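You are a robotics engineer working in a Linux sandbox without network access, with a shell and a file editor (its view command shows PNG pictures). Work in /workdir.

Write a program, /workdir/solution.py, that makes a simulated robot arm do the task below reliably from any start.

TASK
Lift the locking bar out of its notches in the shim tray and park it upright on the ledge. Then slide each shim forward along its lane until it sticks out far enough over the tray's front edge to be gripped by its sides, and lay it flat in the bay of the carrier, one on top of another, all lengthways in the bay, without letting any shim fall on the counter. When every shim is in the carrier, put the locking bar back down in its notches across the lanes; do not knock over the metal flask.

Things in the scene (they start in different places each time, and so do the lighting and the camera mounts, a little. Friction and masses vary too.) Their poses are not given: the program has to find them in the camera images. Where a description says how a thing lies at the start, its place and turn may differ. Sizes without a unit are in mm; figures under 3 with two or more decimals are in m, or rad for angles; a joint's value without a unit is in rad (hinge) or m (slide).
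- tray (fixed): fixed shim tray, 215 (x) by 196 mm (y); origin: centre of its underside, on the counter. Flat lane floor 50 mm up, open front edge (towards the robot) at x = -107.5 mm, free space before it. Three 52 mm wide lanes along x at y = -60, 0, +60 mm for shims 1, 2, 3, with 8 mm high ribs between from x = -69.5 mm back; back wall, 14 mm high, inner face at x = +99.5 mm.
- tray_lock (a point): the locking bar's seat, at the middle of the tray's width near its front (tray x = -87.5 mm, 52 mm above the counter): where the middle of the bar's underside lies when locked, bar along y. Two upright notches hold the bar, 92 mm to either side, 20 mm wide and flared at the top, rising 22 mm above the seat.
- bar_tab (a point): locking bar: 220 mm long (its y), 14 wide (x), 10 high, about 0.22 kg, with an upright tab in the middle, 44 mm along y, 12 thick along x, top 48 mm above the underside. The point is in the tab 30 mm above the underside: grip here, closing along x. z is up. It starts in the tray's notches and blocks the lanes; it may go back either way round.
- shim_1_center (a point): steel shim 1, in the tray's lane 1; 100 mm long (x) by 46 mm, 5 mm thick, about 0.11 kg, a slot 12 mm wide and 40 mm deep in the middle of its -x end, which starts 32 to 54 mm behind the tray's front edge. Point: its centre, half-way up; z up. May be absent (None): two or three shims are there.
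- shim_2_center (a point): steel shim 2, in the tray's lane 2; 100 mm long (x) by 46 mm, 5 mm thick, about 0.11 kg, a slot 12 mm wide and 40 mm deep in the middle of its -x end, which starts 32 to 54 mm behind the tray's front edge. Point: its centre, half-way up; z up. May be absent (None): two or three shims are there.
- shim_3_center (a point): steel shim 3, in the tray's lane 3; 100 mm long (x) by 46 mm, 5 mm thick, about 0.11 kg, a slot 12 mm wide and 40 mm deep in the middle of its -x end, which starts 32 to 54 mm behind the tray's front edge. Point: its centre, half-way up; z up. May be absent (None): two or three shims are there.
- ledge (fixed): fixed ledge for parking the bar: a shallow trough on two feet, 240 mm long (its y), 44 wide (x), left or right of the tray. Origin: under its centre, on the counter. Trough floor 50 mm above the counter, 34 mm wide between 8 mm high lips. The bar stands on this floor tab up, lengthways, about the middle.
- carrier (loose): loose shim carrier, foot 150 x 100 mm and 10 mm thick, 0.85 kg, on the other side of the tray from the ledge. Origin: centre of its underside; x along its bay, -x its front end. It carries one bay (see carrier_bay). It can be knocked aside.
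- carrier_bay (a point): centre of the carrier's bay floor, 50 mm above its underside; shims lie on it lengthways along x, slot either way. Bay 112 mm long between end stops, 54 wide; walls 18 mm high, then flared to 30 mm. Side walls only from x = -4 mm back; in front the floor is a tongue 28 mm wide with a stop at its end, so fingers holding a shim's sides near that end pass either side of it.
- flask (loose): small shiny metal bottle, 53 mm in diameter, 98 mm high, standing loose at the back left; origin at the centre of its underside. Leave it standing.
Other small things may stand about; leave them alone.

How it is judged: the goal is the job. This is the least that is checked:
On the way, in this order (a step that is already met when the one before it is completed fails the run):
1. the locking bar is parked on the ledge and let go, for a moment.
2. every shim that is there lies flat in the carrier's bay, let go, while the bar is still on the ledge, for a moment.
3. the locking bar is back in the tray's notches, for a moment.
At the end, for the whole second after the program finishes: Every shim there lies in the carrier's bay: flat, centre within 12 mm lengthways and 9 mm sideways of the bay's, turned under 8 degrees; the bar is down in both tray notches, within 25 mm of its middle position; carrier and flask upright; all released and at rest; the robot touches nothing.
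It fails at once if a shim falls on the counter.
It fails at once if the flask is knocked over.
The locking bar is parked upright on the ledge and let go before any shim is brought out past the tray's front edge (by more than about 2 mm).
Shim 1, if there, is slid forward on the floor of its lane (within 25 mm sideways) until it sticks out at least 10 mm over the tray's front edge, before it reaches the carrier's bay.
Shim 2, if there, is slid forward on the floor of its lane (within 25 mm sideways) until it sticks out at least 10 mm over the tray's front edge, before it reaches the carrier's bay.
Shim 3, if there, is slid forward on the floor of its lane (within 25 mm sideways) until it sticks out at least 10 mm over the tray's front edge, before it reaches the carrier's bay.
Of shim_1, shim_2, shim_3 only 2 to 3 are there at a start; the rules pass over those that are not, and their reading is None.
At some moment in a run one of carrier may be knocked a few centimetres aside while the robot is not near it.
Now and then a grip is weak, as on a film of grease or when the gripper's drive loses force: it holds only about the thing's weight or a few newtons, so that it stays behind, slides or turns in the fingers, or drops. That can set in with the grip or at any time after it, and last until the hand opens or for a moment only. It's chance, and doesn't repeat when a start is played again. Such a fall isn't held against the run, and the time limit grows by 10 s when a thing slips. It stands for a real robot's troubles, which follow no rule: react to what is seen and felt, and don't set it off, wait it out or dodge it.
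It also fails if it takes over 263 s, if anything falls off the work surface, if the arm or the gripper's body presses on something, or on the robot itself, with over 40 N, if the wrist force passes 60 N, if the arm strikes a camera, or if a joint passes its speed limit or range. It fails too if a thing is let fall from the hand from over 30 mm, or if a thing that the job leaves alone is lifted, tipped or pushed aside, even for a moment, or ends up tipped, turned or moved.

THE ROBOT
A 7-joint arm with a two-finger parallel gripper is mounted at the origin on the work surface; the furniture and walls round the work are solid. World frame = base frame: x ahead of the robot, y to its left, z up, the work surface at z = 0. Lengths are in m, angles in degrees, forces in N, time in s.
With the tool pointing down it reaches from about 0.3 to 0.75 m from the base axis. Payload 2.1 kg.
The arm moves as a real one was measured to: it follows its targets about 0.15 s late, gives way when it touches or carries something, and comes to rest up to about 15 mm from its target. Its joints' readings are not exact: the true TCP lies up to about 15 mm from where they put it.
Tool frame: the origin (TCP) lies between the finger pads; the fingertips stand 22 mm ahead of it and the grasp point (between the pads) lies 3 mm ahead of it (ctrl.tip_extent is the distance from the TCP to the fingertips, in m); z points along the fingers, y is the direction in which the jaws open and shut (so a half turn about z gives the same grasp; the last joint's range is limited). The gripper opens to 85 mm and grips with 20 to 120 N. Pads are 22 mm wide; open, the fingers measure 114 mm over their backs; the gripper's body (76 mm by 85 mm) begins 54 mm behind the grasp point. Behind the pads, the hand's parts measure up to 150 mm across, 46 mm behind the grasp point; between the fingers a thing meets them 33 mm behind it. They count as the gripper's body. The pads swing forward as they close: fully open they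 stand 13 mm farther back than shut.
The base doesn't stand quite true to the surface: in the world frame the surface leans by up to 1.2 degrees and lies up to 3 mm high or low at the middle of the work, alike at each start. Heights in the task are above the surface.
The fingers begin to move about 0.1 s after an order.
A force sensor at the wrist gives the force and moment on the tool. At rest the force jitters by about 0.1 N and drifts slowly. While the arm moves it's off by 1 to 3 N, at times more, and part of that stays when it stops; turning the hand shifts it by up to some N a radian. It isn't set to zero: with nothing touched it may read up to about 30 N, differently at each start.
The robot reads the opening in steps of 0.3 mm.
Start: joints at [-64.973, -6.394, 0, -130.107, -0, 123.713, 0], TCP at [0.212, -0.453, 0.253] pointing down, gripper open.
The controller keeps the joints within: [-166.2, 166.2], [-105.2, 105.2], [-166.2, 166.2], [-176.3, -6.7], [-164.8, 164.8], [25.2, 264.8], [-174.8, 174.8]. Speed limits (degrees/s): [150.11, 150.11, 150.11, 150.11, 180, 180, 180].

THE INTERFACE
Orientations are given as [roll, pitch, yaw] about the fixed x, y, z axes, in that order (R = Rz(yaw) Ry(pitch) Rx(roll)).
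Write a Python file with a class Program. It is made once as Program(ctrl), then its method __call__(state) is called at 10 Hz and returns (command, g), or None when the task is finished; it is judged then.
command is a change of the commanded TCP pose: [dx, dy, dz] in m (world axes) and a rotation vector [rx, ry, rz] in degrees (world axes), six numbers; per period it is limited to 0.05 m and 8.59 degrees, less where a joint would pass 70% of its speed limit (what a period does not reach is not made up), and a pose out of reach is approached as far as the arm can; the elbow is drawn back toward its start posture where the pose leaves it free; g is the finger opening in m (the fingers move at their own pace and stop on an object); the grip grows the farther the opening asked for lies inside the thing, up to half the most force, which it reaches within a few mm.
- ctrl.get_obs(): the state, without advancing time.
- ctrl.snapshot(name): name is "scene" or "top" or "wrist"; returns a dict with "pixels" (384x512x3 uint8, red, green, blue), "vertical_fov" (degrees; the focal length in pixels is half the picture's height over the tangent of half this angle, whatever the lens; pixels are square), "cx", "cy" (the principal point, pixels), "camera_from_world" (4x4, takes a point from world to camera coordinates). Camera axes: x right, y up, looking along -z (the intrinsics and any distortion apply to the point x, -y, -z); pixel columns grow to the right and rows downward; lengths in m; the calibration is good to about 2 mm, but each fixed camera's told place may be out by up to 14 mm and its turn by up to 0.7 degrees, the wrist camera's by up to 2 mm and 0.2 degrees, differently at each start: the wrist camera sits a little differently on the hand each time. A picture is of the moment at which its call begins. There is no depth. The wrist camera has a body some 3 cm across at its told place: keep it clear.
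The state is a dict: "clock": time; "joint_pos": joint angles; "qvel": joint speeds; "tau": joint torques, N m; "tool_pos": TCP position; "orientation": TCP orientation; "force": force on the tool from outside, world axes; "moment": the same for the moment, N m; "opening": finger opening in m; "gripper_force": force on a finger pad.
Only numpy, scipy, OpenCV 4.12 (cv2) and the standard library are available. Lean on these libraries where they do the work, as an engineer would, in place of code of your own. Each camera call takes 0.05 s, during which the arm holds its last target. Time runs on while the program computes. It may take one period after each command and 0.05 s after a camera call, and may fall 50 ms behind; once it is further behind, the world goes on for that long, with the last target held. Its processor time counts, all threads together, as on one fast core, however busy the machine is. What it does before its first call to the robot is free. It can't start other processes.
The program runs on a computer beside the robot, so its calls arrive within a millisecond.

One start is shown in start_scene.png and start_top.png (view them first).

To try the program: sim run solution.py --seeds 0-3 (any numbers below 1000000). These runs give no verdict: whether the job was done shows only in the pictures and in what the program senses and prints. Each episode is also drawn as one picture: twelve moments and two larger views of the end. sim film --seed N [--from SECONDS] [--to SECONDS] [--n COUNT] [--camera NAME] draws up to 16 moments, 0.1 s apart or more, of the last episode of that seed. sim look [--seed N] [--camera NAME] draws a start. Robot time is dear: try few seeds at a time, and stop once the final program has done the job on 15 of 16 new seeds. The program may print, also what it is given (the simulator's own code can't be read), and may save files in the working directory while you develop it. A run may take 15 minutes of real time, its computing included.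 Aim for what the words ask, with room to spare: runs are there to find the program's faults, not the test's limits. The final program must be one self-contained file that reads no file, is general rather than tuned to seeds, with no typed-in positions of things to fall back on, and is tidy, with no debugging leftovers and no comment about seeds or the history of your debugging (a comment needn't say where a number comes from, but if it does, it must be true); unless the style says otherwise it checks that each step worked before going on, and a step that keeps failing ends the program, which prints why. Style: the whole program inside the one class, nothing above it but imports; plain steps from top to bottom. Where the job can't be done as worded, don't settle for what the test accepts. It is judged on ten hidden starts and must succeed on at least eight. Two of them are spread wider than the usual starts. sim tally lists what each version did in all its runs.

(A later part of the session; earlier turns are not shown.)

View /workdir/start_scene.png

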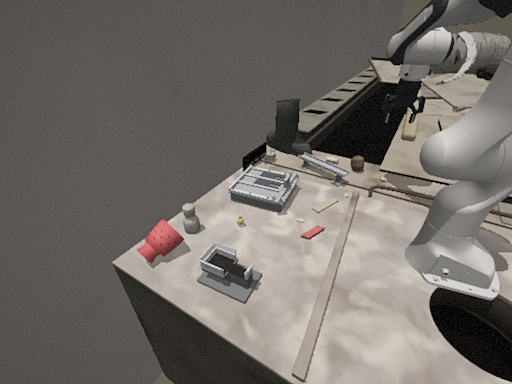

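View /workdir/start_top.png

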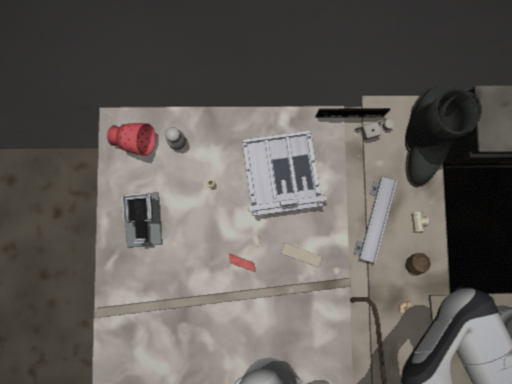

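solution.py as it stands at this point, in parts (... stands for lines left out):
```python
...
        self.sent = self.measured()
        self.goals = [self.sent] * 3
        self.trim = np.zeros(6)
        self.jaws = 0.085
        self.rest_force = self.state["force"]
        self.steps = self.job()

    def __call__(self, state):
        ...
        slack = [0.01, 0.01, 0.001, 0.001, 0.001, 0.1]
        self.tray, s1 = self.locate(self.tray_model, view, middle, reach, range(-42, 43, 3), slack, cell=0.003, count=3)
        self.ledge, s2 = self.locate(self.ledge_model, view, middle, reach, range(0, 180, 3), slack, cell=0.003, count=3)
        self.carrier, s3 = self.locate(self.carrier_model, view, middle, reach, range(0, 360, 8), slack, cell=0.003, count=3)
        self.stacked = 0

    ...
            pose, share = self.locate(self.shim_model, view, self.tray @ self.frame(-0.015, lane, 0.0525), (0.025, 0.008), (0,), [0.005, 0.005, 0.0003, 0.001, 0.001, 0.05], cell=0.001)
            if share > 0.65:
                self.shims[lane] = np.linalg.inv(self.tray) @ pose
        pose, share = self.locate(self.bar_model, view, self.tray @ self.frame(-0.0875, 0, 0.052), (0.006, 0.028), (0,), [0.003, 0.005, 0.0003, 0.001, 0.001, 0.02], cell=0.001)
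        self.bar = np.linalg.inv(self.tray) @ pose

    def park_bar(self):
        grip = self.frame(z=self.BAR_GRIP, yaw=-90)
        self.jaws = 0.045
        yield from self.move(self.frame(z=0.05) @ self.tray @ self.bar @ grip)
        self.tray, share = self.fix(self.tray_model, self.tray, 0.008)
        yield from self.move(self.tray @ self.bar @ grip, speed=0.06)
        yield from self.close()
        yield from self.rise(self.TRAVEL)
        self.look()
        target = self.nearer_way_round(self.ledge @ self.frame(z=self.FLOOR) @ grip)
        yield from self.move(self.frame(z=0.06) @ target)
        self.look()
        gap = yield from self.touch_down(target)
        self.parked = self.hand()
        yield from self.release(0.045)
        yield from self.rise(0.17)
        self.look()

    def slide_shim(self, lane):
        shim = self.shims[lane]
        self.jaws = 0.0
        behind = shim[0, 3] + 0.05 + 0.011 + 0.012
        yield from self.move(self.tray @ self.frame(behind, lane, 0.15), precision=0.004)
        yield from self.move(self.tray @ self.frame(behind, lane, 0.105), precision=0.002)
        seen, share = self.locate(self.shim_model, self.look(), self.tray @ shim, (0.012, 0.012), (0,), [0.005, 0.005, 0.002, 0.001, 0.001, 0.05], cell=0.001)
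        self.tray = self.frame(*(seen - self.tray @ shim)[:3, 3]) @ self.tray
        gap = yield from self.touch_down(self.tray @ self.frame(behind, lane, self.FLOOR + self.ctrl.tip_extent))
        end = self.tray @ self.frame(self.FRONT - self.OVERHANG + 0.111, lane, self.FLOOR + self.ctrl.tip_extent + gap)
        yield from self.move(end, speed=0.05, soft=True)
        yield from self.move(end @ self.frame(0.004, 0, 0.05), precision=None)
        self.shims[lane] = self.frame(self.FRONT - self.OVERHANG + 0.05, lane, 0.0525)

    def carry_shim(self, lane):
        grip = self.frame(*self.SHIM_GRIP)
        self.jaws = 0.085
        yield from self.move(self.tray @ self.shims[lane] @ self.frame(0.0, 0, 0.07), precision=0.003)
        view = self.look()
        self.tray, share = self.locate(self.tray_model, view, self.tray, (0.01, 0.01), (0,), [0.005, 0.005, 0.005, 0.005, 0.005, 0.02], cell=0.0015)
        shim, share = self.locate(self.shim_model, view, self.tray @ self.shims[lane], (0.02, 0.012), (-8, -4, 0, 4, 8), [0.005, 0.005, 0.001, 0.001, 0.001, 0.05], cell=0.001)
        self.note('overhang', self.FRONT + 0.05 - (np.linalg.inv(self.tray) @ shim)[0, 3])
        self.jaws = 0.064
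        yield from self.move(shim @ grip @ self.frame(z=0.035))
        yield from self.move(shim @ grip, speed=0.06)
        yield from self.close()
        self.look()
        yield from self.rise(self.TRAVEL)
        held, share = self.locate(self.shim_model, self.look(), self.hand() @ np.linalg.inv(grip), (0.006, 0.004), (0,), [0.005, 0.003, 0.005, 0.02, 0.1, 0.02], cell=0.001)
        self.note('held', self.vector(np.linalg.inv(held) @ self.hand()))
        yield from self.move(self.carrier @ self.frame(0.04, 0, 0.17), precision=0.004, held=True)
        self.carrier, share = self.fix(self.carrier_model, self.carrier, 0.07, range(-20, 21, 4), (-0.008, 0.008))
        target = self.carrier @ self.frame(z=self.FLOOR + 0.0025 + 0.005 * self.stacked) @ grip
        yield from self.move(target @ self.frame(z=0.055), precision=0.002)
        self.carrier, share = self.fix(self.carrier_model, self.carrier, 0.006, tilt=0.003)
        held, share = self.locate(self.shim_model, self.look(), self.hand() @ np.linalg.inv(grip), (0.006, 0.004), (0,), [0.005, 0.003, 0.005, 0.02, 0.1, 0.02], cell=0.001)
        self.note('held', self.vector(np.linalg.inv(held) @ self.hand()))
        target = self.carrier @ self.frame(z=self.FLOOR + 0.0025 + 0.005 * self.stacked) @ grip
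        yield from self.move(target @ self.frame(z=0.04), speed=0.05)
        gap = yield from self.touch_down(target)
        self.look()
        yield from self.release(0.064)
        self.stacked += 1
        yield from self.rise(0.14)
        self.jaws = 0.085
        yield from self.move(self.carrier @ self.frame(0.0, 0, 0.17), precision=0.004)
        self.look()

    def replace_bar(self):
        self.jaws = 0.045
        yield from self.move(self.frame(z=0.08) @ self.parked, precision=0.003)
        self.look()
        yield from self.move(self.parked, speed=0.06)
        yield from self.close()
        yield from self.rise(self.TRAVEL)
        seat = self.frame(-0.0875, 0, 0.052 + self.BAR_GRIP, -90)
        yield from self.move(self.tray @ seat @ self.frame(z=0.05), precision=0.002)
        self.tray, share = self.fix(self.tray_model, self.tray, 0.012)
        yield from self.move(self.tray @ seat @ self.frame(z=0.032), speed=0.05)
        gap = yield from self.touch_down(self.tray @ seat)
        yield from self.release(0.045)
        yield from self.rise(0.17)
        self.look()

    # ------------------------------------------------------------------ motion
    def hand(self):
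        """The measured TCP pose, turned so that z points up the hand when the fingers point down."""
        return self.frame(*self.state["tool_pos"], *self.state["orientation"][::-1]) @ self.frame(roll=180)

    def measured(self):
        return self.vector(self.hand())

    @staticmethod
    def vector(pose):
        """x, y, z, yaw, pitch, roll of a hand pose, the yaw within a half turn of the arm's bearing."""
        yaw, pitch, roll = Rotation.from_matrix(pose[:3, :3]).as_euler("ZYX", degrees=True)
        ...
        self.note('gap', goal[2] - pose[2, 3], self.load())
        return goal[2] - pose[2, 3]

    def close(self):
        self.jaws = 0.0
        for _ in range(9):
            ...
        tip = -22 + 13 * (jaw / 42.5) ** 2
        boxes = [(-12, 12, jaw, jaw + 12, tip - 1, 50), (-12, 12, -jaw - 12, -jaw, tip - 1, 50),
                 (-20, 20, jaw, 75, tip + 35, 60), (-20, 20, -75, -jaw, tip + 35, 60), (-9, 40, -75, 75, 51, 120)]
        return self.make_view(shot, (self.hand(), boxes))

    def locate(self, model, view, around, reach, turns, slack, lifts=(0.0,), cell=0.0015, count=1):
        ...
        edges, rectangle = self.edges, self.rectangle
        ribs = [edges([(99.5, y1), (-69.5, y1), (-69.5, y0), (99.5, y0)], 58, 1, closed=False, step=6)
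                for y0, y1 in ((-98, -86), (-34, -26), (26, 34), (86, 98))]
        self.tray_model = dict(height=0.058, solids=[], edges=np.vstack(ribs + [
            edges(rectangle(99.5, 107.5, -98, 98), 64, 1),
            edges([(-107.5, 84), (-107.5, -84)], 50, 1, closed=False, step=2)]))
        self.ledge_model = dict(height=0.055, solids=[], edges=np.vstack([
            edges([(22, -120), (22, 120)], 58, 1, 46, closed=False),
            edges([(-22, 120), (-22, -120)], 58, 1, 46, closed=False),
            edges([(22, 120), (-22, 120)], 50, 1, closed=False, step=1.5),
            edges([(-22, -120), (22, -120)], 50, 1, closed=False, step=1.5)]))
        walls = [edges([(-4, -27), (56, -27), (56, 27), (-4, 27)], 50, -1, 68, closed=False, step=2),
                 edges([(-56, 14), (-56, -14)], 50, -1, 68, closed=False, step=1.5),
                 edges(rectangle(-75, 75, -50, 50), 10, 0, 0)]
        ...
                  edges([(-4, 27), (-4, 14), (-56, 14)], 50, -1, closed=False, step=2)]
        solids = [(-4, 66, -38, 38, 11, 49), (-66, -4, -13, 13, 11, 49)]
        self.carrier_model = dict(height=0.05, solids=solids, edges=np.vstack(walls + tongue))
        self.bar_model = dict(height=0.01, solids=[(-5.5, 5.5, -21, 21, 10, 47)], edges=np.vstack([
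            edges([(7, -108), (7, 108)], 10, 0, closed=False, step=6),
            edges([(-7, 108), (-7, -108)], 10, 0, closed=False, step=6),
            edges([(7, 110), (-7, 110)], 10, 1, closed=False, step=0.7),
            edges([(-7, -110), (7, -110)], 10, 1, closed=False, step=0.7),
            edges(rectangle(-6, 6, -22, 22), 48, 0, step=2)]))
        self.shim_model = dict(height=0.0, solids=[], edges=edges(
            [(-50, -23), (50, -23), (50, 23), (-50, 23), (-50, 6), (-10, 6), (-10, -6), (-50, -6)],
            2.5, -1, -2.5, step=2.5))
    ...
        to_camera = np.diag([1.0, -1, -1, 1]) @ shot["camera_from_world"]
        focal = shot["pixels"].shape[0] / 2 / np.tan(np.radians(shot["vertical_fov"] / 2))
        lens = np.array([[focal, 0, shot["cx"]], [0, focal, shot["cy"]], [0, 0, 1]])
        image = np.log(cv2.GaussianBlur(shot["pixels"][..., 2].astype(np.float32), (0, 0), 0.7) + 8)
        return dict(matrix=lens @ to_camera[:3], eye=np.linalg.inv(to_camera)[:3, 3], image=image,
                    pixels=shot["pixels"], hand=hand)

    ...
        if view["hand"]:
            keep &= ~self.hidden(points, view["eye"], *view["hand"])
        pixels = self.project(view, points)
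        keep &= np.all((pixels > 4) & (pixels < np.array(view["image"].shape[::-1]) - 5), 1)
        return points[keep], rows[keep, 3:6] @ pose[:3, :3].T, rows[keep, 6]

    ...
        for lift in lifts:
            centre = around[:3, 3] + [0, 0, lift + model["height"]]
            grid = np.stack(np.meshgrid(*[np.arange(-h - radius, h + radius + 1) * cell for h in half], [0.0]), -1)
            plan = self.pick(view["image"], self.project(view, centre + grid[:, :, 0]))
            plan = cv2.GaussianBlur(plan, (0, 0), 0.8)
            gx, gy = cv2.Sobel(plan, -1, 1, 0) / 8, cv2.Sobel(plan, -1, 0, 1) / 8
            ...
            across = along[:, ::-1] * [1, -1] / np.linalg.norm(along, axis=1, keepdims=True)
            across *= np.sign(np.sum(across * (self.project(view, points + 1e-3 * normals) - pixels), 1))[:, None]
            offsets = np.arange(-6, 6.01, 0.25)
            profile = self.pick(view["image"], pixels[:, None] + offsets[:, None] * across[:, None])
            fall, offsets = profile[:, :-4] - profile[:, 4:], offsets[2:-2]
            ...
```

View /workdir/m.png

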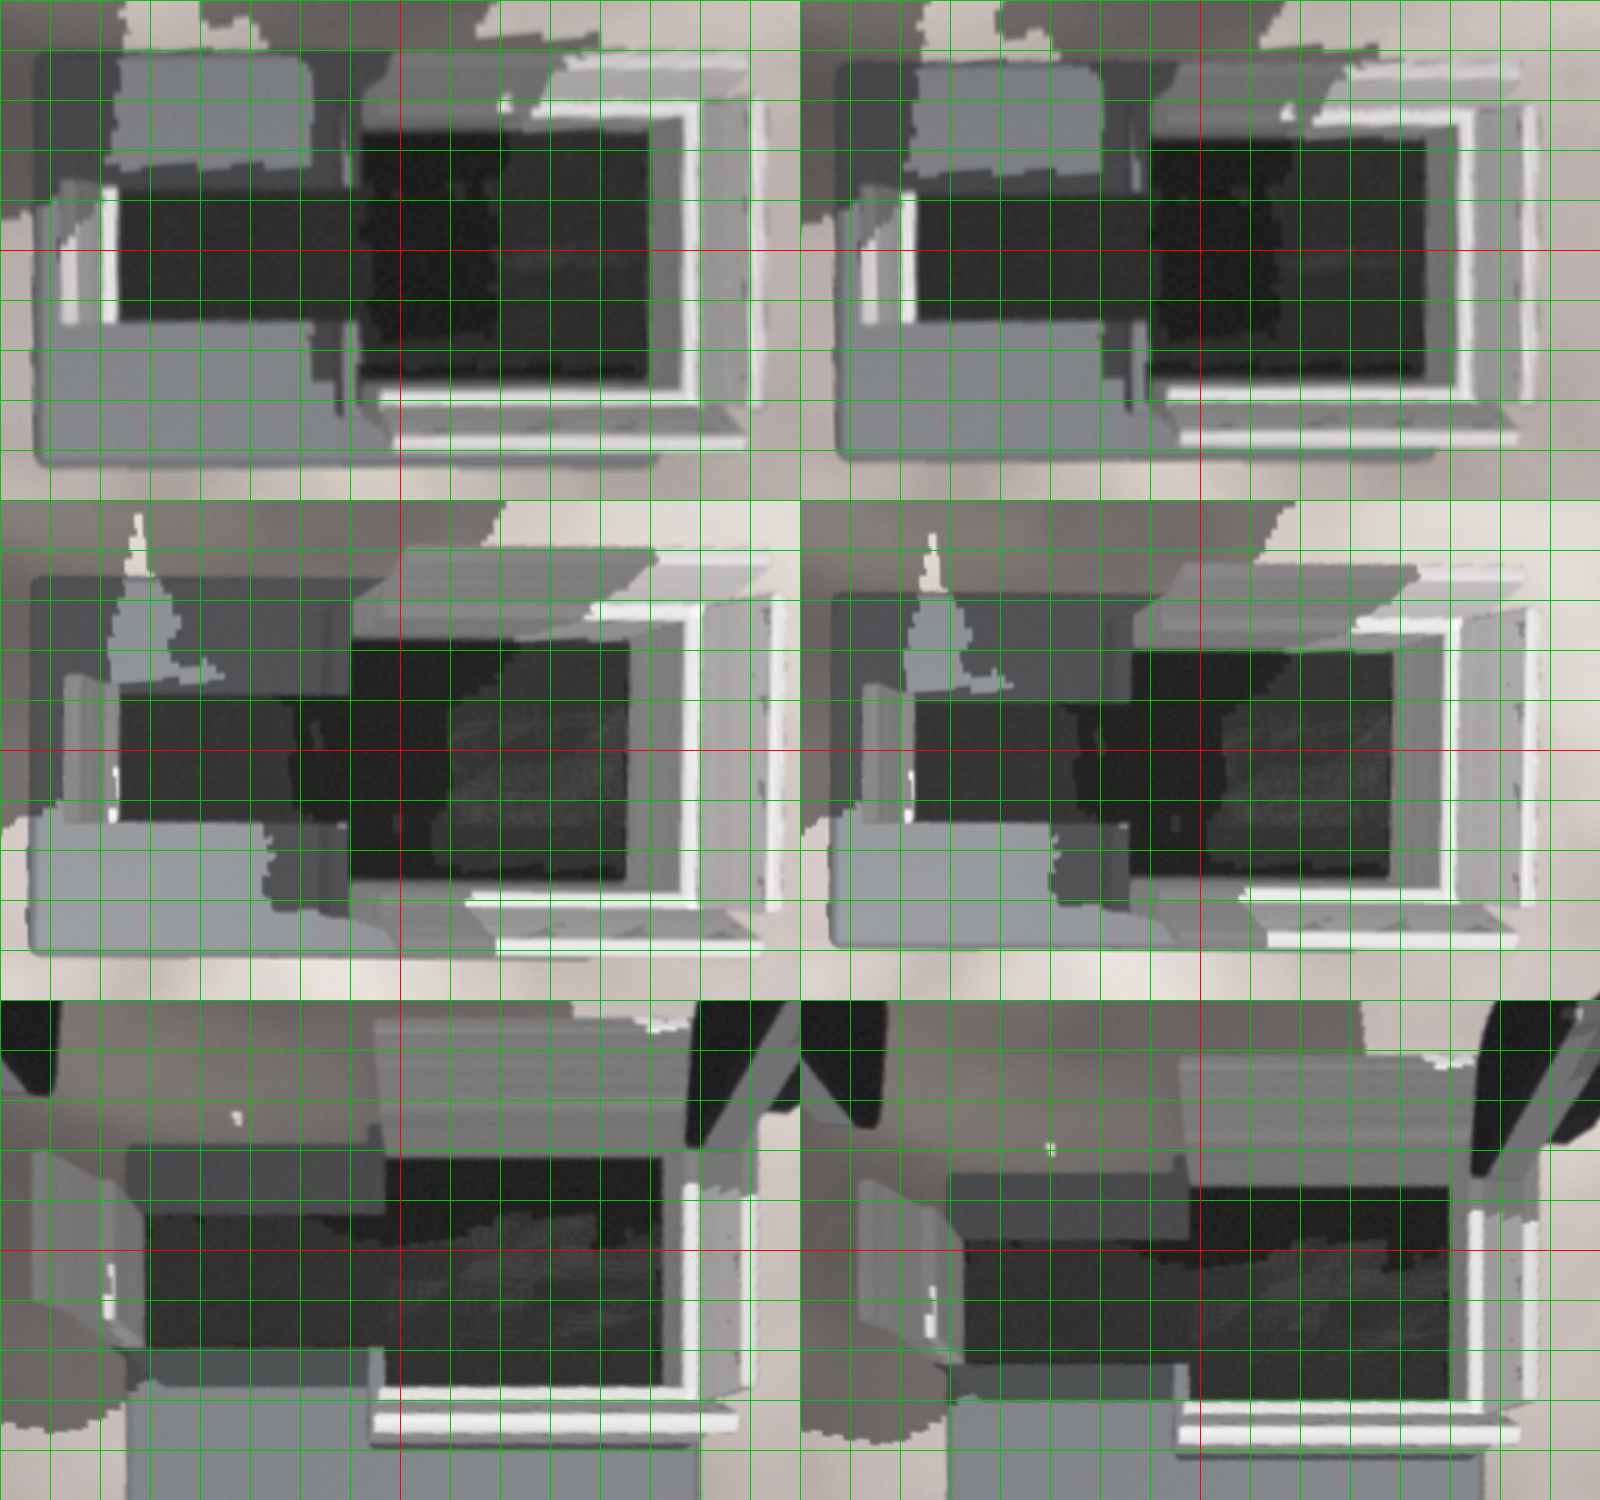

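```bash
cd /workdir; python3 - <<'E'
s=open('solution.py').read()
def rep(a,b,cnt=1):
    global s
    assert a in s,a
    s=s.replace(a,b) if cnt==0 else s.replace(a,b,cnt)
def between(a,b,new):
    global s
    i=s.index(a);j=s.index(b,i);s=s[:i]+new+s[j:]
between('        walls = [edges(','        self.bar_model','''        rims = [edges(rectangle(*box), z, 1, step=3) for box, z in (
            ((-4, 56, 27, 30), 68), ((-4, 56, -30, -27), 68), ((56.3, 59.5, -27, 27), 68),
            ((-4, 64, 35.7, 39), 80), ((-4, 64, -39, -35.7), 80), ((64.5, 67.7, -30, 30), 80))]
        stop = [edges(rectangle(-59.5, -56.3, -14, 14), 68, 1, step=1.5),
                edges(rectangle(-68, -64.7, -14, 14), 80, 1, step=1.5)]
        foot = [edges(rectangle(-75, 75, -50, 50), 9, -1, 0, step=2.5)]
        floor = [edges([(-56, 14), (-56, -14)], 50, -1, 68, closed=False, step=2),
                 edges([(-4, -27), (56, -27), (56, 27), (-4, 27)], 50, -1, 68, closed=False, step=2),
                 edges([(-56, -14), (-4, -14), (-4, -27)], 50, -1, closed=False, step=2),
                 edges([(-4, 27), (-4, 14), (-56, 14)], 50, -1, closed=False, step=2)]
        solids = [(-4, 60, -30, 30, 11, 49), (-60, -4, -13, 13, 11, 49), (-66, -61, -13, 13, 70, 78),
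                  (-4, 64, 31, 38, 70, 78), (-4, 64, -38, -31, 70, 78), (60, 67, -30, 30, 70, 78)]
        self.empty_carrier_model = dict(colour=0, height=0.05, solids=solids, edges=np.vstack(stop + foot + floor))
        self.carrier_model = dict(colour=0, height=0.05, solids=solids, edges=np.vstack(rims + stop + foot))
''')
rep('self.tray_model = dict(','self.tray_model = dict(colour=2, ')
rep('self.ledge_model = dict(','self.ledge_model = dict(colour=2, ')
rep('self.bar_model = dict(','self.bar_model = dict(colour=2, ')
rep('self.shim_model = dict(','self.shim_model = dict(colour=0, ')
rep('shot["pixels"][..., 2].astype','shot["pixels"].astype')
rep('image=image,','image=cv2.split(image),')
rep('self.pick(view["image"],','self.pick(view["image"][model["colour"]],',0)
rep('view["image"].shape','view["image"][0].shape')
rep('self.locate(self.carrier_model, view, middle','self.locate(self.empty_carrier_model, view, middle')
between('    def park_bar','    # ------------------------------------------------------------------ motion','''    def park_bar(self):
        grip = self.frame(z=self.BAR_GRIP, yaw=-90)
        self.jaws = 0.045
        yield from self.move(self.frame(z=0.05) @ self.tray @ self.bar @ grip)
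        self.tray, share = self.fix(self.tray_model, self.tray, 0.008, tilt=0.005)
        yield from self.lower(self.tray @ self.bar @ grip)
        yield from self.close()
        yield from self.rise(0.14)
        self.look()
        target = self.nearer_way_round(self.levelled(self.ledge) @ self.frame(z=self.FLOOR) @ grip)
        yield from self.move(self.frame(z=0.05) @ target, speed=0.2)
        self.look()
        gap = yield from self.lower(target, touch=True)
        self.parked = self.hand()
        yield from self.release(0.045)
        yield from self.rise(0.17)
        self.locate(self.bar_model, self.look(), self.parked @ np.linalg.inv(grip), (0.012, 0.012), (0,), [0.003, 0.005, 0.001, 0.001, 0.001, 0.02], cell=0.001)

    def levelled(self, pose):
        level = self.tray @ self.frame(yaw=self.heading(pose) - self.heading(self.tray))
        level[:3, 3] = pose[:3, 3]
        return level

    def slide_shim(self, lane):
        shim = self.shims[lane]
        self.jaws = 0.0
        behind = shim[0, 3] + 0.05 + 0.011 + 0.012
        yield from self.move(self.tray @ self.frame(behind, lane, 0.15), precision=None)
        yield from self.move(self.tray @ self.frame(behind, lane, 0.115))
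        seen, share = self.locate(self.shim_model, self.look(), self.tray @ shim, (0.012, 0.012), (0,), [0.005, 0.005, 0.002, 0.001, 0.001, 0.05], cell=0.001)
        self.tray = self.frame(*(seen - self.tray @ shim)[:3, 3]) @ self.tray
        gap = yield from self.lower(self.tray @ self.frame(behind, lane, self.FLOOR + self.ctrl.tip_extent), touch=True)
        end = self.tray @ self.frame(self.FRONT - self.OVERHANG + 0.111, lane, self.FLOOR + self.ctrl.tip_extent + gap)
        yield from self.move(end, speed=0.05, precision=0.0015, soft=True)
        yield from self.move(end @ self.frame(0.004, 0, 0.05), precision=None)
        self.shims[lane] = self.frame(self.FRONT - self.OVERHANG + 0.05, lane, 0.0525)

    def carry_shim(self, lane):
        grip = self.frame(*self.SHIM_GRIP)
        self.jaws = 0.064
        yield from self.move(self.tray @ self.shims[lane] @ grip @ self.frame(0.0, 0, 0.06))
        view = self.look()
        shim, share = self.locate(self.shim_model, view, self.tray @ self.shims[lane], (0.02, 0.012), (-8, -4, 0, 4, 8), [0.005, 0.005, 0.001, 0.001, 0.001, 0.05], cell=0.001)
        self.note('overhang', self.FRONT + 0.05 - (np.linalg.inv(self.tray) @ shim)[0, 3])
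        yield from self.lower(shim @ grip)
        yield from self.close()
        self.look()
        yield from self.rise(self.TRAVEL)
        held, share = self.locate(self.shim_model, self.look(), self.hand() @ np.linalg.inv(grip), (0.006, 0.004), (0,), [0.005, 0.003, 0.005, 0.02, 0.1, 0.02], cell=0.001)
        self.note('held', self.vector(np.linalg.inv(held) @ self.hand())*[1e3,1e3,1e3,1,1,1])
        self.load_box = [(-22, 82, -24, 24, -12, -4)]
        self.carrier = self.levelled(self.carrier)
        yield from self.move(self.carrier @ self.frame(0.04, 0, 0.19), speed=0.2)
        self.carrier, share = self.fix(self.carrier_model, self.carrier, 0.09, range(-28, 29, 4), (-0.008, 0.008), tilt=0.003)
        yield from self.move(self.carrier @ self.frame(0.04, 0, 0.17))
        self.carrier, share = self.fix(self.carrier_model, self.carrier, 0.006, (-2, 0, 2), tilt=0.003)
        inset = self.frame(z=self.FLOOR + 0.0025 + 0.005 * self.stacked) @ grip
        yield from self.move(self.carrier @ inset @ self.frame(z=0.06))
        def track():
            self.carrier, share = self.locate(self.carrier_model, self.look(), self.carrier, (0.006, 0.006), (0,), [0.003, 0.003, 0.0005, 0.001, 0.001, 0.002], cell=0.001)
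            return self.carrier @ inset
        gap = yield from self.lower(self.carrier @ inset, touch=True, track=track)
        self.look()
        yield from self.release(0.064)
        self.load_box = []
        self.stacked += 1
        yield from self.rise(0.14)
        self.jaws = 0.085
        yield from self.move(self.carrier @ self.frame(0.0, 0, 0.16))
        self.carrier, share = self.fix(self.carrier_model, self.carrier, 0.006, (-2, 0, 2), tilt=0.003)
        p, share = self.locate(self.shim_model, self.look(), self.carrier @ inset @ np.linalg.inv(grip), (0.008, 0.006), (-3,0,3), [0.005, 0.003, 0.001, 0.001, 0.001, 0.02], cell=0.001)
        self.note('in bay', self.vector(np.linalg.inv(self.carrier) @ p)*[1e3,1e3,1e3,1,1,1])

    def replace_bar(self):
        self.jaws = 0.045
        yield from self.move(self.frame(z=0.07) @ self.parked)
        self.locate(self.bar_model, self.look(), self.parked @ self.frame(z=-self.BAR_GRIP, yaw=90), (0.012, 0.012), (0,), [0.003, 0.005, 0.001, 0.001, 0.001, 0.02], cell=0.001)
        yield from self.lower(self.parked)
        yield from self.close()
        yield from self.rise(0.14)
        self.look()
        seat = self.frame(-0.0875, 0, 0.052 + self.BAR_GRIP, -90)
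        yield from self.move(self.tray @ seat @ self.frame(z=0.055), speed=0.2)
        self.load_box = [(-112, 112, -9, 9, -39, -25), (-23, 23, -7, 7, -25, 12)]
        self.tray, share = self.fix(self.tray_model, self.tray, 0.012, tilt=0.003)
        gap = yield from self.lower(self.tray @ seat, touch=True)
        yield from self.release(0.045)
        self.load_box = []
        yield from self.rise(0.17)
        self.look()

''')
rep('        self.jaws = 0.085\n','        self.jaws = 0.085\n        self.load_box = []\n')
rep('(self.hand(), boxes)','(self.hand(), boxes + self.load_box)')
between('    def tick(','    def close(','''    def tick(self, goal, gain=0.35, soft=False):
        """One control period. The trim integrates away what friction and sag leave of the error."""
        error = 0.6 * self.goals[0] + 0.4 * self.goals[1] - self.measured()
        step = gain * np.clip(error, -np.repeat([0.003, 1.0], 3), np.repeat([0.003, 1.0], 3))
        if soft and self.load()[2] > 2.0:
            step[2] = 0.0003 * (self.load()[2] - 2.0)
        self.trim = np.clip(self.trim + step, -np.repeat([0.02, 4.0], 3), np.repeat([0.02, 4.0], 3))
        self.goals = self.goals[1:] + [goal]
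        before, self.sent = self.sent, goal + self.trim
        turn = Rotation.from_matrix(self.frame(*self.sent)[:3, :3] @ self.frame(*before)[:3, :3].T)
        yield np.r_[(self.sent - before)[:3], turn.as_rotvec(degrees=True)], self.jaws

    def move(self, pose, speed=0.3, precision=0.005, soft=False):
        start, end = self.goals[-1], self.vector(pose)
        distance, angle = np.linalg.norm((end - start)[:3]), np.abs(end - start)[3:].max()
        count = int(10 * max(1.5 * distance / speed, 1.5 * angle / 70, np.sqrt(6 * distance / 0.6))) + 1
        for u in np.arange(1, count + 1) / count:
            if not soft:
                self.trim *= 0.85
            yield from self.tick(start + (end - start) * u * u * (3 - 2 * u), 0.25 if soft else 0.0, soft)
        for waited in range(15 if precision else 0):
            if waited >= 3 and np.abs(end - self.measured())[:2 if soft else 3].max() < precision:
                break
            yield from self.tick(end, 0.35 if waited >= 2 else 0.0, soft)

    def rise(self, height):
        goal = self.goals[-1].copy()
        goal[2] = height
        yield from self.move(self.frame(*goal), speed=0.12, precision=None)

    def lower(self, pose, touch=False, track=None):
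        target, forces = self.vector(pose), []
        while True:
            gap = self.measured()[2] - target[2]
            forces.append(self.state["force"])
            self.rest_force = np.median(forces, 0)
            if self.load()[2] > (2.5 if touch else 5.0) or gap < (-0.012 if touch else 0.0015):
                break
            if track and len(forces) % 5 == 1 and gap > 0.02:
                target = self.vector(track())
            goal = self.goals[-1] + np.clip(target - self.goals[-1], -np.repeat([0.003, 2.0], 3), np.repeat([0.003, 2.0], 3))
            goal[2] = self.goals[-1][2] - np.interp(gap, [0.008, 0.02], [0.001, 0.0022])
            yield from self.tick(goal, np.array([0.35, 0.35, 0, 0.35, 0.35, 0.35]))
        goal = self.goals[-1].copy()
        goal[2] = self.measured()[2]
        self.trim[2] = self.sent[2] - goal[2]
        self.goals = [goal] * 3
        self.note('lowered', (self.measured()-target)*[1e3,1e3,1e3,1,1,1], self.load())
        return gap

''')
open('solution.py','w').write(s)
E
python3 dev/mk.py; time sim run dev/run.py --seeds 1-4
```

```text
seed 1: ran (89.5 s, 2.95 s of it while the program computed)
  peaks (forces smoothed over 0.04 s; joint_speed as a share of its limit): {'wrist_N': 5.34, 'joint_speed': 0.42}
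  printed:
    ID 17796340395
    0.0 v0 tray_model [585.3   62.4   -0.08   7.61   0.     0.  ] 0.95
    0.0 v0 ledge_model [ 457.65 -286.29   -0.05   97.78    0.      0.  ] 0.95
    0.0 v0 empty_carrier_model [515.35 246.97  -0.01  19.49   0.     0.  ] 0.86
    4.3 v1 ledge_model [ 465.45 -317.54    3.85   98.35    0.01   -0.03] 0.7
    6.7 v2 tray_model [602.57  30.78   3.47   8.27   0.12  -1.35] 0.86
    6.9 v3 shim_model [597.5  -30.35  57.44   8.01   0.12  -1.35] 0.67
    6.9 v3 shim_model [599.42  27.77  55.97   8.08   0.12  -1.35] 0.32
    6.9 v3 shim_model [571.53  87.97  54.57   7.86   0.11  -1.35] 1.0
    6.9 v3 bar_model [514.69  25.33  55.61   8.41   0.12  -1.35] 0.68
    9.2 v4 tray_model [599.53  35.66   3.1    8.39   0.11  -1.36] 0.74
    12.3 lowered [ 0.66 -0.1   0.49  0.03 -0.04 -0.07] [-0.05  0.02 -0.08]
    13.2 closed 0.011187 59.83868658542633
    19.8 lowered [-0.38  0.97  2.06  0.2  -0.2   0.15] [-0.32  0.01  2.53]
    21.4 v7 bar_model [ 468.92 -316.37   55.34   98.53    1.21   -0.09] 0.72
    24.3 v8 shim_model [594.93 -29.28  56.37   8.38   0.11  -1.36] 0.94
    27.0 lowered [ 0.71 -0.03  1.26 -0.04  0.03  0.01] [-1.8   0.1   7.15]
    32.3 v9 shim_model [511.03 -36.61  55.95   8.28   0.11  -1.36] 0.89
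    32.3 overhang 0.04050204417609149
    35.7 lowered [-0.37  0.59  1.27 -0.15 -0.06  0.09] [0.04 0.08 0.07]
    36.6 closed 0.04407 60.147441029548645
    37.8 v11 shim_model [518.33 -36.88 132.31   8.96  -0.31  -1.72] 0.72
    37.8 held [-32.16   0.9    8.67  -0.98  -1.06  -0.01]
    40.5 v12 carrier_model [515.4  161.47  -1.5   18.51   0.34  -1.33] 0.34
    42.2 v13 carrier_model [509.55 168.16   1.02  19.     0.33  -1.29] 0.29
    43.5 v14 carrier_model [507.54 174.39   0.99  18.99   0.33  -1.29] 0.44
    44.1 v15 carrier_model [505.93 180.14   0.95  18.99   0.32  -1.29] 0.49
    44.6 v16 carrier_model [503.93 186.09   0.78  18.99   0.32  -1.29] 0.9
    45.2 v17 carrier_model [504.12 186.5    0.66  18.99   0.31  -1.29] 0.87
    45.7 v18 carrier_model [503.9  186.71   0.48  18.99   0.3   -1.29] 0.85
    45.9 lowered [ 0.97  0.81 20.51 -0.3   0.12  0.22] [-1.82 -1.01  3.29]
    48.3 v20 carrier_model [505.23 183.48   1.07  18.73   0.25  -1.3 ] 0.78
    48.4 v21 shim_model [508.49 186.64  53.6   21.82   0.32  -1.28] 0.32
    48.4 in bay [ 3.87  0.76 52.57  3.09  0.    0.  ]
    50.6 v22 shim_model [572.1   90.37  54.16   8.02   0.1   -1.36] 0.96
    53.2 lowered [-0.44  0.27  2.66  0.09 -0.03  0.21] [-1.08 -0.1   3.8 ]
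    58.6 v23 shim_model [497.18  82.78  54.23   8.25   0.1   -1.36] 0.9
    58.6 overhang 0.04034560921035035
    62.0 lowered [-0.37 -0.14  1.1  -0.01 -0.04 -0.04] [ 0.22 -0.06  0.25]
    62.9 closed 0.044409 60.110167062375695
    64.1 v25 shim_model [503.31  82.89 134.72   8.49  -0.15  -1.6 ] 0.52
    64.1 held [-30.97   0.86   6.08  -0.41  -1.3    0.1 ]
    65.7 v26 carrier_model [506.11 181.07   0.17  18.66   0.32  -1.31] 0.78
    66.9 v27 carrier_model [505.67 181.46  -0.33  18.81   0.28  -1.33] 0.89
    68.2 v28 carrier_model [504.61 185.19  -0.34  18.82   0.27  -1.33] 0.97
    68.8 v29 carrier_model [504.59 185.83  -0.33  18.83   0.27  -1.33] 0.93
    69.3 v30 carrier_model [504.54 186.17  -0.35  18.84   0.27  -1.33] 0.95
    69.9 v31 carrier_model [504.37 186.31  -0.36  18.84   0.26  -1.33] 0.94
    70.5 v32 carrier_model [504.24 186.58  -0.34  18.84   0.26  -1.33] 0.81
    71.0 lowered [ 1.4   0.72 11.87  0.22  0.1  -0.02] [-1.18 -1.04  3.93]
    73.5 v34 carrier_model [505.15 183.48   1.31  18.7    0.26  -1.33] 0.78
    73.5 v35 shim_model [501.4  180.35  58.83  15.44   0.19  -1.34] 0.21
    73.5 in bay [-4.82 -3.09 57.44 -3.26 -0.   -0.  ]
    76.5 v36 bar_model [ 456.23 -304.38   55.91   98.95    1.21   -0.08] 0.66
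    80.3 lowered [ 0.09 -0.04  1.09 -0.   -0.    0.01] [0.07 0.07 0.06]
    81.2 closed 0.011526 41.94278597831726
    84.8 v38 tray_model [609.34  37.36   3.27   8.45   0.11  -1.37] 0.91
    86.6 lowered [ 2.15  0.04 20.69 -0.05 -0.03 -0.19] [-1.41 -0.33  5.08]
seed 2: ran (115.29 s, 3.14 s of it while the program computed)
  peaks (forces smoothed over 0.04 s; joint_speed as a share of its limit): {'wrist_N': 5.63, 'joint_speed': 0.5}
  printed:
    ID 17796631447
    0.0 v0 tray_model [595.75 -16.89   0.08  -7.22  -0.    -0.  ] 0.98
    0.0 v0 ledge_model [ 474.88 -287.61    0.02  104.44    0.     -0.  ] 1.0
    0.0 v0 empty_carrier_model [500.92 241.77   0.   -34.61   0.    -0.  ] 0.85
    4.1 v1 ledge_model [ 462.12 -298.1     2.23  105.13    0.      0.01] 0.96
    6.4 v2 tray_model [588.58 -33.75   2.75  -6.63   0.17  -1.48] 0.94
    6.6 v3 shim_model [561.98 -89.61  56.84  -7.25   0.15  -1.48] 0.89
    6.6 v3 shim_model [572.16 -30.64  55.29  -6.47   0.17  -1.48] 0.79
    6.6 v3 shim_model [590.42  27.8   53.71  -6.96   0.16  -1.48] 0.8
    6.6 v3 bar_model [502.67 -18.17  54.97  -6.62   0.17  -1.48] 0.82
    8.9 v4 tray_model [587.69 -30.52   3.2   -6.57   0.15  -1.48] 0.84
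    11.9 lowered [ 1.27 -0.12  1.27  0.04 -0.02 -0.1 ] [ 0.2  -0.16  0.2 ]
    12.8 closed 0.011187 59.663493633270264
    18.9 lowered [-0.58  0.82  3.22  0.19 -0.17  0.1 ] [-1.59  1.3   6.58]
    20.5 v7 bar_model [ 460.37 -296.55   55.54  105.08    1.22    0.51] 0.72
    23.1 v8 shim_model [559.76 -87.31  57.26  -6.89   0.14  -1.48] 0.91
    26.0 lowered [-0.24 -0.18  0.8  -0.03 -0.05 -0.11] [-1.09  0.25  3.85]
    31.3 v9 shim_model [482.62 -75.37  57.13  -7.36   0.13  -1.48] 0.79
    31.3 overhang 0.04062936647785176
    34.7 lowered [-0.42 -0.13  1.18  0.03 -0.06 -0.04] [-0.1   0.12 -0.25]
    35.6 closed 0.04407 60.34903407096863
    36.8 v11 shim_model [488.46 -77.83 132.96  -6.82  -1.38  -2.23] 0.76
    36.8 held [-30.83  -0.91   8.53  -0.78  -0.     0.13]
    39.5 v12 carrier_model [499.11 226.57  -3.47 -35.74  -0.61  -1.35] 0.75
    40.8 v13 carrier_model [498.78 227.23  -2.27 -35.72  -0.64  -1.33] 0.83
    42.1 v14 carrier_model [500.21 231.01  -2.28 -35.71  -0.65  -1.33] 0.76
    42.7 v15 carrier_model [500.13 231.3   -2.26 -35.69  -0.65  -1.33] 0.78
    43.2 v16 carrier_model [500.01 231.57  -2.24 -35.68  -0.65  -1.33] 0.77
    43.8 v17 carrier_model [499.79 231.76  -2.2  -35.66  -0.65  -1.33] 0.8
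    44.3 v18 carrier_model [499.62 232.01  -2.2  -35.64  -0.65  -1.33] 0.72
    45.3 lowered [ 1.03  0.34  5.43 -0.13 -0.08 -0.08] [-1.86 -0.89  4.24]
    47.8 v20 carrier_model [499.36 228.97   0.3  -35.73  -0.68  -1.26] 0.74
    47.9 v21 shim_model [491.29 225.96  52.76 -33.07  -0.62  -1.29] 0.3
    47.9 in bay [-4.17 -8.31 52.35  2.66 -0.    0.  ]
    50.6 v22 shim_model [571.6  -28.    56.21  -6.01   0.16  -1.48] 0.86
    53.3 lowered [-0.13  0.22  1.63  0.25  0.    0.17] [-1.33 -0.06  3.84]
    58.5 v23 shim_model [492.01 -16.7   55.78  -7.16   0.14  -1.48] 0.93
    58.5 overhang 0.039693061401991137
    61.9 lowered [-0.38  0.36  1.34 -0.16 -0.04  0.06] [-0.01  0.02 -0.05]
    62.8 closed 0.04407 60.42290925979614
    64.0 v25 shim_model [498.38 -17.63 132.92  -6.85  -2.07  -1.54] 0.79
    64.0 held [-30.91  -0.75   8.88  -0.73   0.66  -0.05]
    66.1 v26 carrier_model [585.73 139.17   8.26 -42.87  -0.76  -1.28] 0.16
    68.0 v27 carrier_model [592.84 145.56   4.81 -40.81  -0.71  -1.3 ] 0.08
    69.4 v28 carrier_model [590.72 142.02   4.83 -40.81  -0.71  -1.3 ] 0.07
    69.9 v29 carrier_model [589.9  143.12   4.87 -40.81  -0.71  -1.3 ] 0.12
    70.5 v30 carrier_model [589.11 144.78   4.89 -40.81  -0.71  -1.3 ] 0.1
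    70.9 lowered [-2.54 -0.85 33.55 -0.14 -0.01  0.15] [-1.25 -1.88  6.02]
    73.3 v32 carrier_model [585.43 146.14   5.36 -38.1   -0.65  -1.34] 0.1
    73.3 v33 shim_model [586.83 151.31  62.89 -34.67  -0.57  -1.38] 0.36
    73.3 in bay [-1.44  3.59 57.65  3.42  0.   -0.  ]
    75.6 v34 shim_model [591.02  30.13  55.53  -6.89   0.14  -1.48] 0.9
    78.1 lowered [0.4  0.61 1.92 0.11 0.04 0.18] [-1.35 -0.13  4.13]
    83.7 v35 shim_model [501.52  43.14  55.24  -7.3    0.13  -1.48] 0.95
    83.7 overhang 0.03832995243077869
    87.2 lowered [-0.38 -0.21  1.28  0.13 -0.03  0.04] [-0.1   0.15  0.01]
    88.1 closed 0.04407 60.456719398498535
    89.2 v37 shim_model [507.73  42.16 133.33  -6.57  -1.57  -1.55] 0.83
    89.2 held [-30.54  -0.71   8.48  -0.84   0.1    0.01]
    91.0 v38 carrier_model [624.78 139.98   3.6  -35.12  -0.57  -1.37] 0.51
    92.3 v39 carrier_model [630.9  135.18   0.31 -35.24  -0.59  -1.33] 0.82
    93.5 v40 carrier_model [631.9  137.85   0.33 -35.24  -0.59  -1.33] 0.79
    94.1 v41 carrier_model [631.82 138.24   0.36 -35.23  -0.6   -1.33] 0.8
    94.6 v42 carrier_model [631.74 138.52   0.4  -35.24  -0.6   -1.33] 0.78
    95.2 v43 carrier_model [631.66 138.86   0.4  -35.24  -0.61  -1.32] 0.73
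    95.7 v44 carrier_model [631.41 139.14   0.42 -35.24  -0.62  -1.32] 0.61
    96.5 lowered [ 0.97  0.89  7.9  -0.12  0.16  0.09] [-1.49 -0.38  2.87]
    98.8 v46 carrier_model [631.66 136.45   1.57 -35.08  -0.67  -1.27] 0.81
    98.9 v47 shim_model [632.46 139.25  63.93 -31.79  -0.59  -1.31] 0.29
    98.9 in bay [-0.22  1.37 62.41  3.29  0.   -0.  ]
    101.7 v48 bar_model [ 471.45 -293.3    55.46  105.12    1.22    0.51] 0.63
    105.6 lowered [-0.05  0.03  1.11 -0.   -0.01 -0.  ] [-0.06  0.15  0.34]
    106.5 closed 0.011526 41.352004408836365
    110.3 v50 tray_model [595.09 -31.21   3.79  -6.53   0.14  -1.48] 0.95
    112.4 lowered [ 0.93 -0.01 20.19 -0.11 -0.02  0.09] [-0.43  0.2   3.82]
seed 3: ran (94.93 s, 3.08 s of it while the program computed)
  peaks (forces smoothed over 0.04 s; joint_speed as a share of its limit): {'wrist_N': 20.18, 'joint_speed': 0.5}
  printed:
    ID 17796388225
    0.0 v0 tray_model [576.13 -38.09   0.02   1.61  -0.    -0.  ] 0.94
    0.0 v0 ledge_model [ 465.26 -298.92    0.04   93.08    0.     -0.  ] 0.97
    0.0 v0 empty_carrier_model [403.82 365.8    0.    13.19   0.    -0.  ] 0.75
    4.3 v1 ledge_model [ 460.05 -295.39    4.     93.43    0.     -0.02] 0.84
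    6.5 v2 tray_model [577.66 -39.94   3.63   1.96   0.04  -1.33] 0.75
    6.7 v3 shim_model [ 569.68 -100.13   57.52    1.88    0.04   -1.33] 0.9
    6.7 v3 shim_model [570.99 -42.49  56.13   1.94   0.04  -1.33] 0.31
    6.7 v3 shim_model [556.08  20.74  54.69   1.37   0.03  -1.33] 1.0
    6.7 v3 bar_model [490.44 -42.25  55.7    2.15   0.04  -1.33] 0.71
    9.0 v4 tray_model [588.93 -34.27   3.53   2.     0.05  -1.33] 0.49
    12.1 lowered [-0.59  0.05  0.58 -0.1  -0.04  0.07] [ 0.14 -0.24 -0.13]
    13.0 closed 0.011187 62.098896503448486
    19.0 lowered [-0.42  0.77  0.47  0.2  -0.15  0.13] [0.   0.19 2.57]
    20.6 v7 bar_model [ 463.11 -293.94   54.47   93.63    1.2    -0.07] 0.58
    23.2 v8 shim_model [568.41 -98.59  56.48   2.1    0.06  -1.33] 1.0
    26.2 lowered [ 0.8  -0.54  1.48  0.15  0.06 -0.16] [-1.31  0.39  3.69]
    31.8 v9 shim_model [479.54 -95.99  56.09   1.78   0.05  -1.33] 0.98
    31.8 overhang 0.041296126756987905
    35.2 lowered [-0.41 -0.    1.23 -0.1  -0.05 -0.04] [-0.01 -0.09 -0.05]
    36.1 closed 0.04407 60.402560234069824
    37.3 v11 shim_model [486.07 -97.13 132.09   2.2   -0.    -2.05] 0.72
    37.3 held [-31.8   -0.49   8.6   -0.72  -1.35   0.14]
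    41.2 v12 carrier_model [367.27 364.24  -2.37  12.     0.28  -1.28] 0.64
    42.6 v13 carrier_model [370.44 366.48  -0.92  12.1    0.26  -1.26] 0.75
    43.9 v14 carrier_model [368.64 370.08  -0.92  12.1    0.26  -1.26] 0.73
    44.5 v15 carrier_model [368.41 370.53  -0.88  12.1    0.25  -1.26] 0.67
    45.0 v16 carrier_model [368.08 370.7   -0.87  12.1    0.25  -1.25] 0.66
    45.6 v17 carrier_model [367.91 370.87  -0.88  12.1    0.25  -1.25] 0.62
    46.1 v18 carrier_model [367.69 371.07  -0.9   12.09   0.24  -1.25] 0.61
    47.6 lowered [-0.36 -0.21  1.52 -0.06 -0.05  0.03] [-1.42 -1.2   4.35]
    50.1 v20 carrier_model [369.76 368.71   0.69  12.03   0.15  -1.23] 0.73
    50.2 v21 shim_model [374.32 369.05  53.13   9.81   0.1   -1.23] 0.33
    50.2 in bay [ 4.4  -1.73 52.43 -2.22  0.   -0.  ]
    53.3 v22 shim_model [557.76  23.67  54.85   1.76   0.05  -1.33] 1.0
    55.8 lowered [-0.1   0.12  2.36 -0.07  0.01 -0.02] [-0.25 -0.1   2.63]
    60.9 v23 shim_model [478.98  24.4   54.81   1.83   0.05  -1.33] 0.99
    60.9 overhang 0.040730038847453964
    64.3 lowered [-0.38 -0.05  1.13 -0.03 -0.05 -0.03] [ 0.45 -0.07 -0.03]
    65.2 closed 0.044409 60.402671098709106
    66.4 v25 shim_model [484.77  24.87 132.52   2.29   0.22  -1.73] 0.8
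    66.4 held [-30.77  -0.46   7.98  -0.68  -1.68   0.18]
    69.5 v26 carrier_model [370.89 366.09  -0.94  11.88   0.27  -1.28] 0.7
    70.7 v27 carrier_model [370.5  366.45  -0.95  12.06   0.25  -1.25] 0.74
    72.1 v28 carrier_model [368.86 369.91  -0.94  12.06   0.24  -1.25] 0.75
    72.6 v29 carrier_model [368.51 370.41  -0.92  12.06   0.24  -1.25] 0.78
    73.2 v30 carrier_model [368.33 370.61  -0.9   12.06   0.23  -1.24] 0.7
    73.7 v31 carrier_model [368.1  370.79  -0.92  12.06   0.23  -1.24] 0.75
    74.3 v32 carrier_model [367.99 371.    -0.92  12.06   0.23  -1.24] 0.6
    74.8 lowered [ 1.07  0.87 11.07  0.07  0.06 -0.09] [-1.39 -1.16  4.28]
    77.3 v34 carrier_model [369.77 368.68   0.53  12.03   0.14  -1.21] 0.74
    77.3 v35 shim_model [371.44 369.4   58.21  11.25   0.12  -1.21] 0.35
    77.3 in bay [ 1.64 -0.86 57.68 -0.79 -0.    0.  ]
    81.1 v36 bar_model [ 453.47 -294.72   54.42   93.94    1.2    -0.06] 0.5
    84.9 lowered [ 0.13 -0.05  1.11  0.01  0.01  0.01] [0.19 0.05 0.16]
    85.8 closed 0.011187 59.563969373703
    89.3 v38 tray_model [583.65 -34.55   3.57   2.14   0.05  -1.33] 0.88
    91.9 lowered [-2.51 -0.22  8.25  0.02  0.02 -0.47] [-3.36  0.07  3.37]
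seed 4: ran (94.67 s, 3.02 s of it while the program computed)
  peaks (forces smoothed over 0.04 s; joint_speed as a share of its limit): {'wrist_N': 8.97, 'joint_speed': 0.41}
  printed:
    ID 17796341087
    0.0 v0 tray_model [570.04  51.31  -0.18  -3.11   0.    -0.  ] 0.79
    0.0 v0 ledge_model [ 429.82 -276.55   -0.08   80.34    0.      0.  ] 0.99
    0.0 v0 empty_carrier_model [368.78 359.62  -0.02  -6.77   0.    -0.  ] 0.81
    4.2 v1 ledge_model [ 441.16 -294.06    1.8    81.55    0.02   -0.04] 0.85
    6.5 v2 tray_model [586.55  33.54   1.21  -1.38  -0.07  -1.34] 0.85
    6.7 v3 shim_model [579.57 -29.5   55.07  -1.65  -0.08  -1.34] 0.32
    6.7 v3 shim_model [581.59  34.65  53.66  -0.82  -0.06  -1.35] 1.0
    6.7 v3 shim_model [581.29  94.34  52.25  -1.04  -0.07  -1.34] 1.0
    6.7 v3 bar_model [498.99  28.87  53.08  -1.36  -0.07  -1.35] 0.75
    9.0 v4 tray_model [586.31  38.59   1.1   -1.21  -0.09  -1.33] 0.79
    12.0 lowered [ 0.71  0.17  0.37 -0.15  0.01 -0.07] [ 0.12 -0.21  0.07]
    12.9 closed 0.011187 59.980990290641785
    19.5 lowered [-0.41  0.88  0.96  0.21 -0.13  0.19] [-0.08  0.43  2.68]
    21.2 v7 bar_model [ 442.23 -293.48   52.8    81.62    1.12   -0.4 ] 0.62
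    24.2 v8 shim_model [580.68  35.74  53.01  -0.56  -0.08  -1.34] 1.0
    26.6 lowered [0.58 0.02 3.82 0.17 0.   0.03] [-1.41  0.02  4.84]
    32.2 v9 shim_model [487.3   41.14  52.79  -1.24  -0.09  -1.33] 0.98
    32.2 overhang 0.04088323167930824
    35.7 lowered [-0.38 -0.13  1.07  0.35 -0.04 -0.01] [-0.08  0.14  0.28]
    36.6 closed 0.044409 60.375144481658936
    37.8 v11 shim_model [493.31  39.75 134.78  -0.51  -1.44  -1.94] 0.74
    37.8 held [-30.68  -0.33   7.05  -0.61  -0.19   0.15]
    40.7 v12 carrier_model [385.39 350.21  -2.52  -6.48  -0.28  -1.26] 0.86
    41.9 v13 carrier_model [384.48 350.01  -3.15  -6.45  -0.31  -1.22] 0.82
    43.3 v14 carrier_model [383.63 353.6   -3.12  -6.45  -0.32  -1.22] 0.85
    43.8 v15 carrier_model [383.48 354.07  -3.09  -6.44  -0.33  -1.21] 0.87
    44.4 v16 carrier_model [383.38 354.34  -3.08  -6.43  -0.33  -1.21] 0.81
    44.9 v17 carrier_model [383.07 354.42  -3.1   -6.42  -0.34  -1.21] 0.9
    45.5 v18 carrier_model [382.98 354.56  -3.09  -6.41  -0.34  -1.21] 0.8
    46.9 lowered [-0.23 -0.26  1.42 -0.12 -0.1   0.01] [-1.16 -0.91  3.42]
    49.6 v20 carrier_model [384.31 352.11  -1.74  -6.39  -0.39  -1.12] 0.85
    49.6 v21 shim_model [387.32 351.43  50.75  -8.81  -0.44  -1.11] 0.35
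    49.6 in bay [ 3.43 -1.37 52.45 -2.42  0.   -0.  ]
    52.6 v22 shim_model [582.07  96.08  52.35  -0.67  -0.08  -1.34] 1.0
    54.9 lowered [ 1.14 -0.01  4.39  0.47  0.03  0.04] [-1.4  -0.39  4.  ]
    60.4 v23 shim_model [490.77 101.47  52.39  -1.31  -0.1   -1.33] 0.98
    60.4 overhang 0.04055993021280224
    63.9 lowered [-0.35 -0.18  0.96 -0.07 -0.03  0.01] [-0.08 -0.03  0.44]
    64.8 closed 0.044409 60.29242515563965
    66.0 v25 shim_model [496.36 100.48 135.49  -0.94  -1.63  -1.64] 0.71
    66.0 held [-30.01  -0.36   6.42  -0.66  -0.03   0.2 ]
    68.4 v26 carrier_model [385.02 349.66  -2.99  -6.57  -0.25  -1.26] 0.8
    69.6 v27 carrier_model [384.4  349.9   -3.42  -6.42  -0.28  -1.21] 0.85
    70.9 v28 carrier_model [383.79 353.57  -3.39  -6.41  -0.29  -1.21] 0.87
    71.5 v29 carrier_model [383.53 354.03  -3.38  -6.4   -0.3   -1.21] 0.89
    72.0 v30 carrier_model [383.48 354.21  -3.33  -6.39  -0.3   -1.21] 0.86
    72.6 v31 carrier_model [383.26 354.3   -3.32  -6.39  -0.31  -1.21] 0.94
    73.1 v32 carrier_model [383.03 354.52  -3.31  -6.37  -0.32  -1.21] 0.83
    73.6 lowered [ 1.08  0.81 13.66  0.03  0.06 -0.13] [-1.35 -0.75  5.2 ]
    76.0 v34 carrier_model [384.27 352.14  -1.7   -6.41  -0.36  -1.13] 0.84
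    76.1 v35 shim_model [378.74 356.03  55.88  -3.31  -0.3   -1.14] 0.34
    76.1 in bay [-5.56  2.12 57.67  3.1   0.   -0.  ]
    79.7 v36 bar_model [ 451.68 -295.77   52.73   81.58    1.13   -0.4 ] 0.51
    83.6 lowered [ 0.01 -0.14  1.1  -0.11  0.01 -0.02] [0.13 0.07 0.54]
    84.5 closed 0.011187 58.95827114582062
    88.2 v38 tray_model [591.63  39.     1.87  -1.31  -0.09  -1.33] 0.8
    91.5 lowered [-2.93 -0.17 -2.13  0.09 -0.13 -0.42] [-6.8   0.85  2.68]
seed 1 drawn, picture: /workdir/pics/film_7_1.png
seed 2 drawn, picture: /workdir/pics/film_7_2.png
seed 3 drawn, picture: /workdir/pics/film_7_3.png
seed 4 drawn, picture: /workdir/pics/film_7_4.png
4 run

real	2m59.432s
user	0m0.026s
sys	0m0.012s
```

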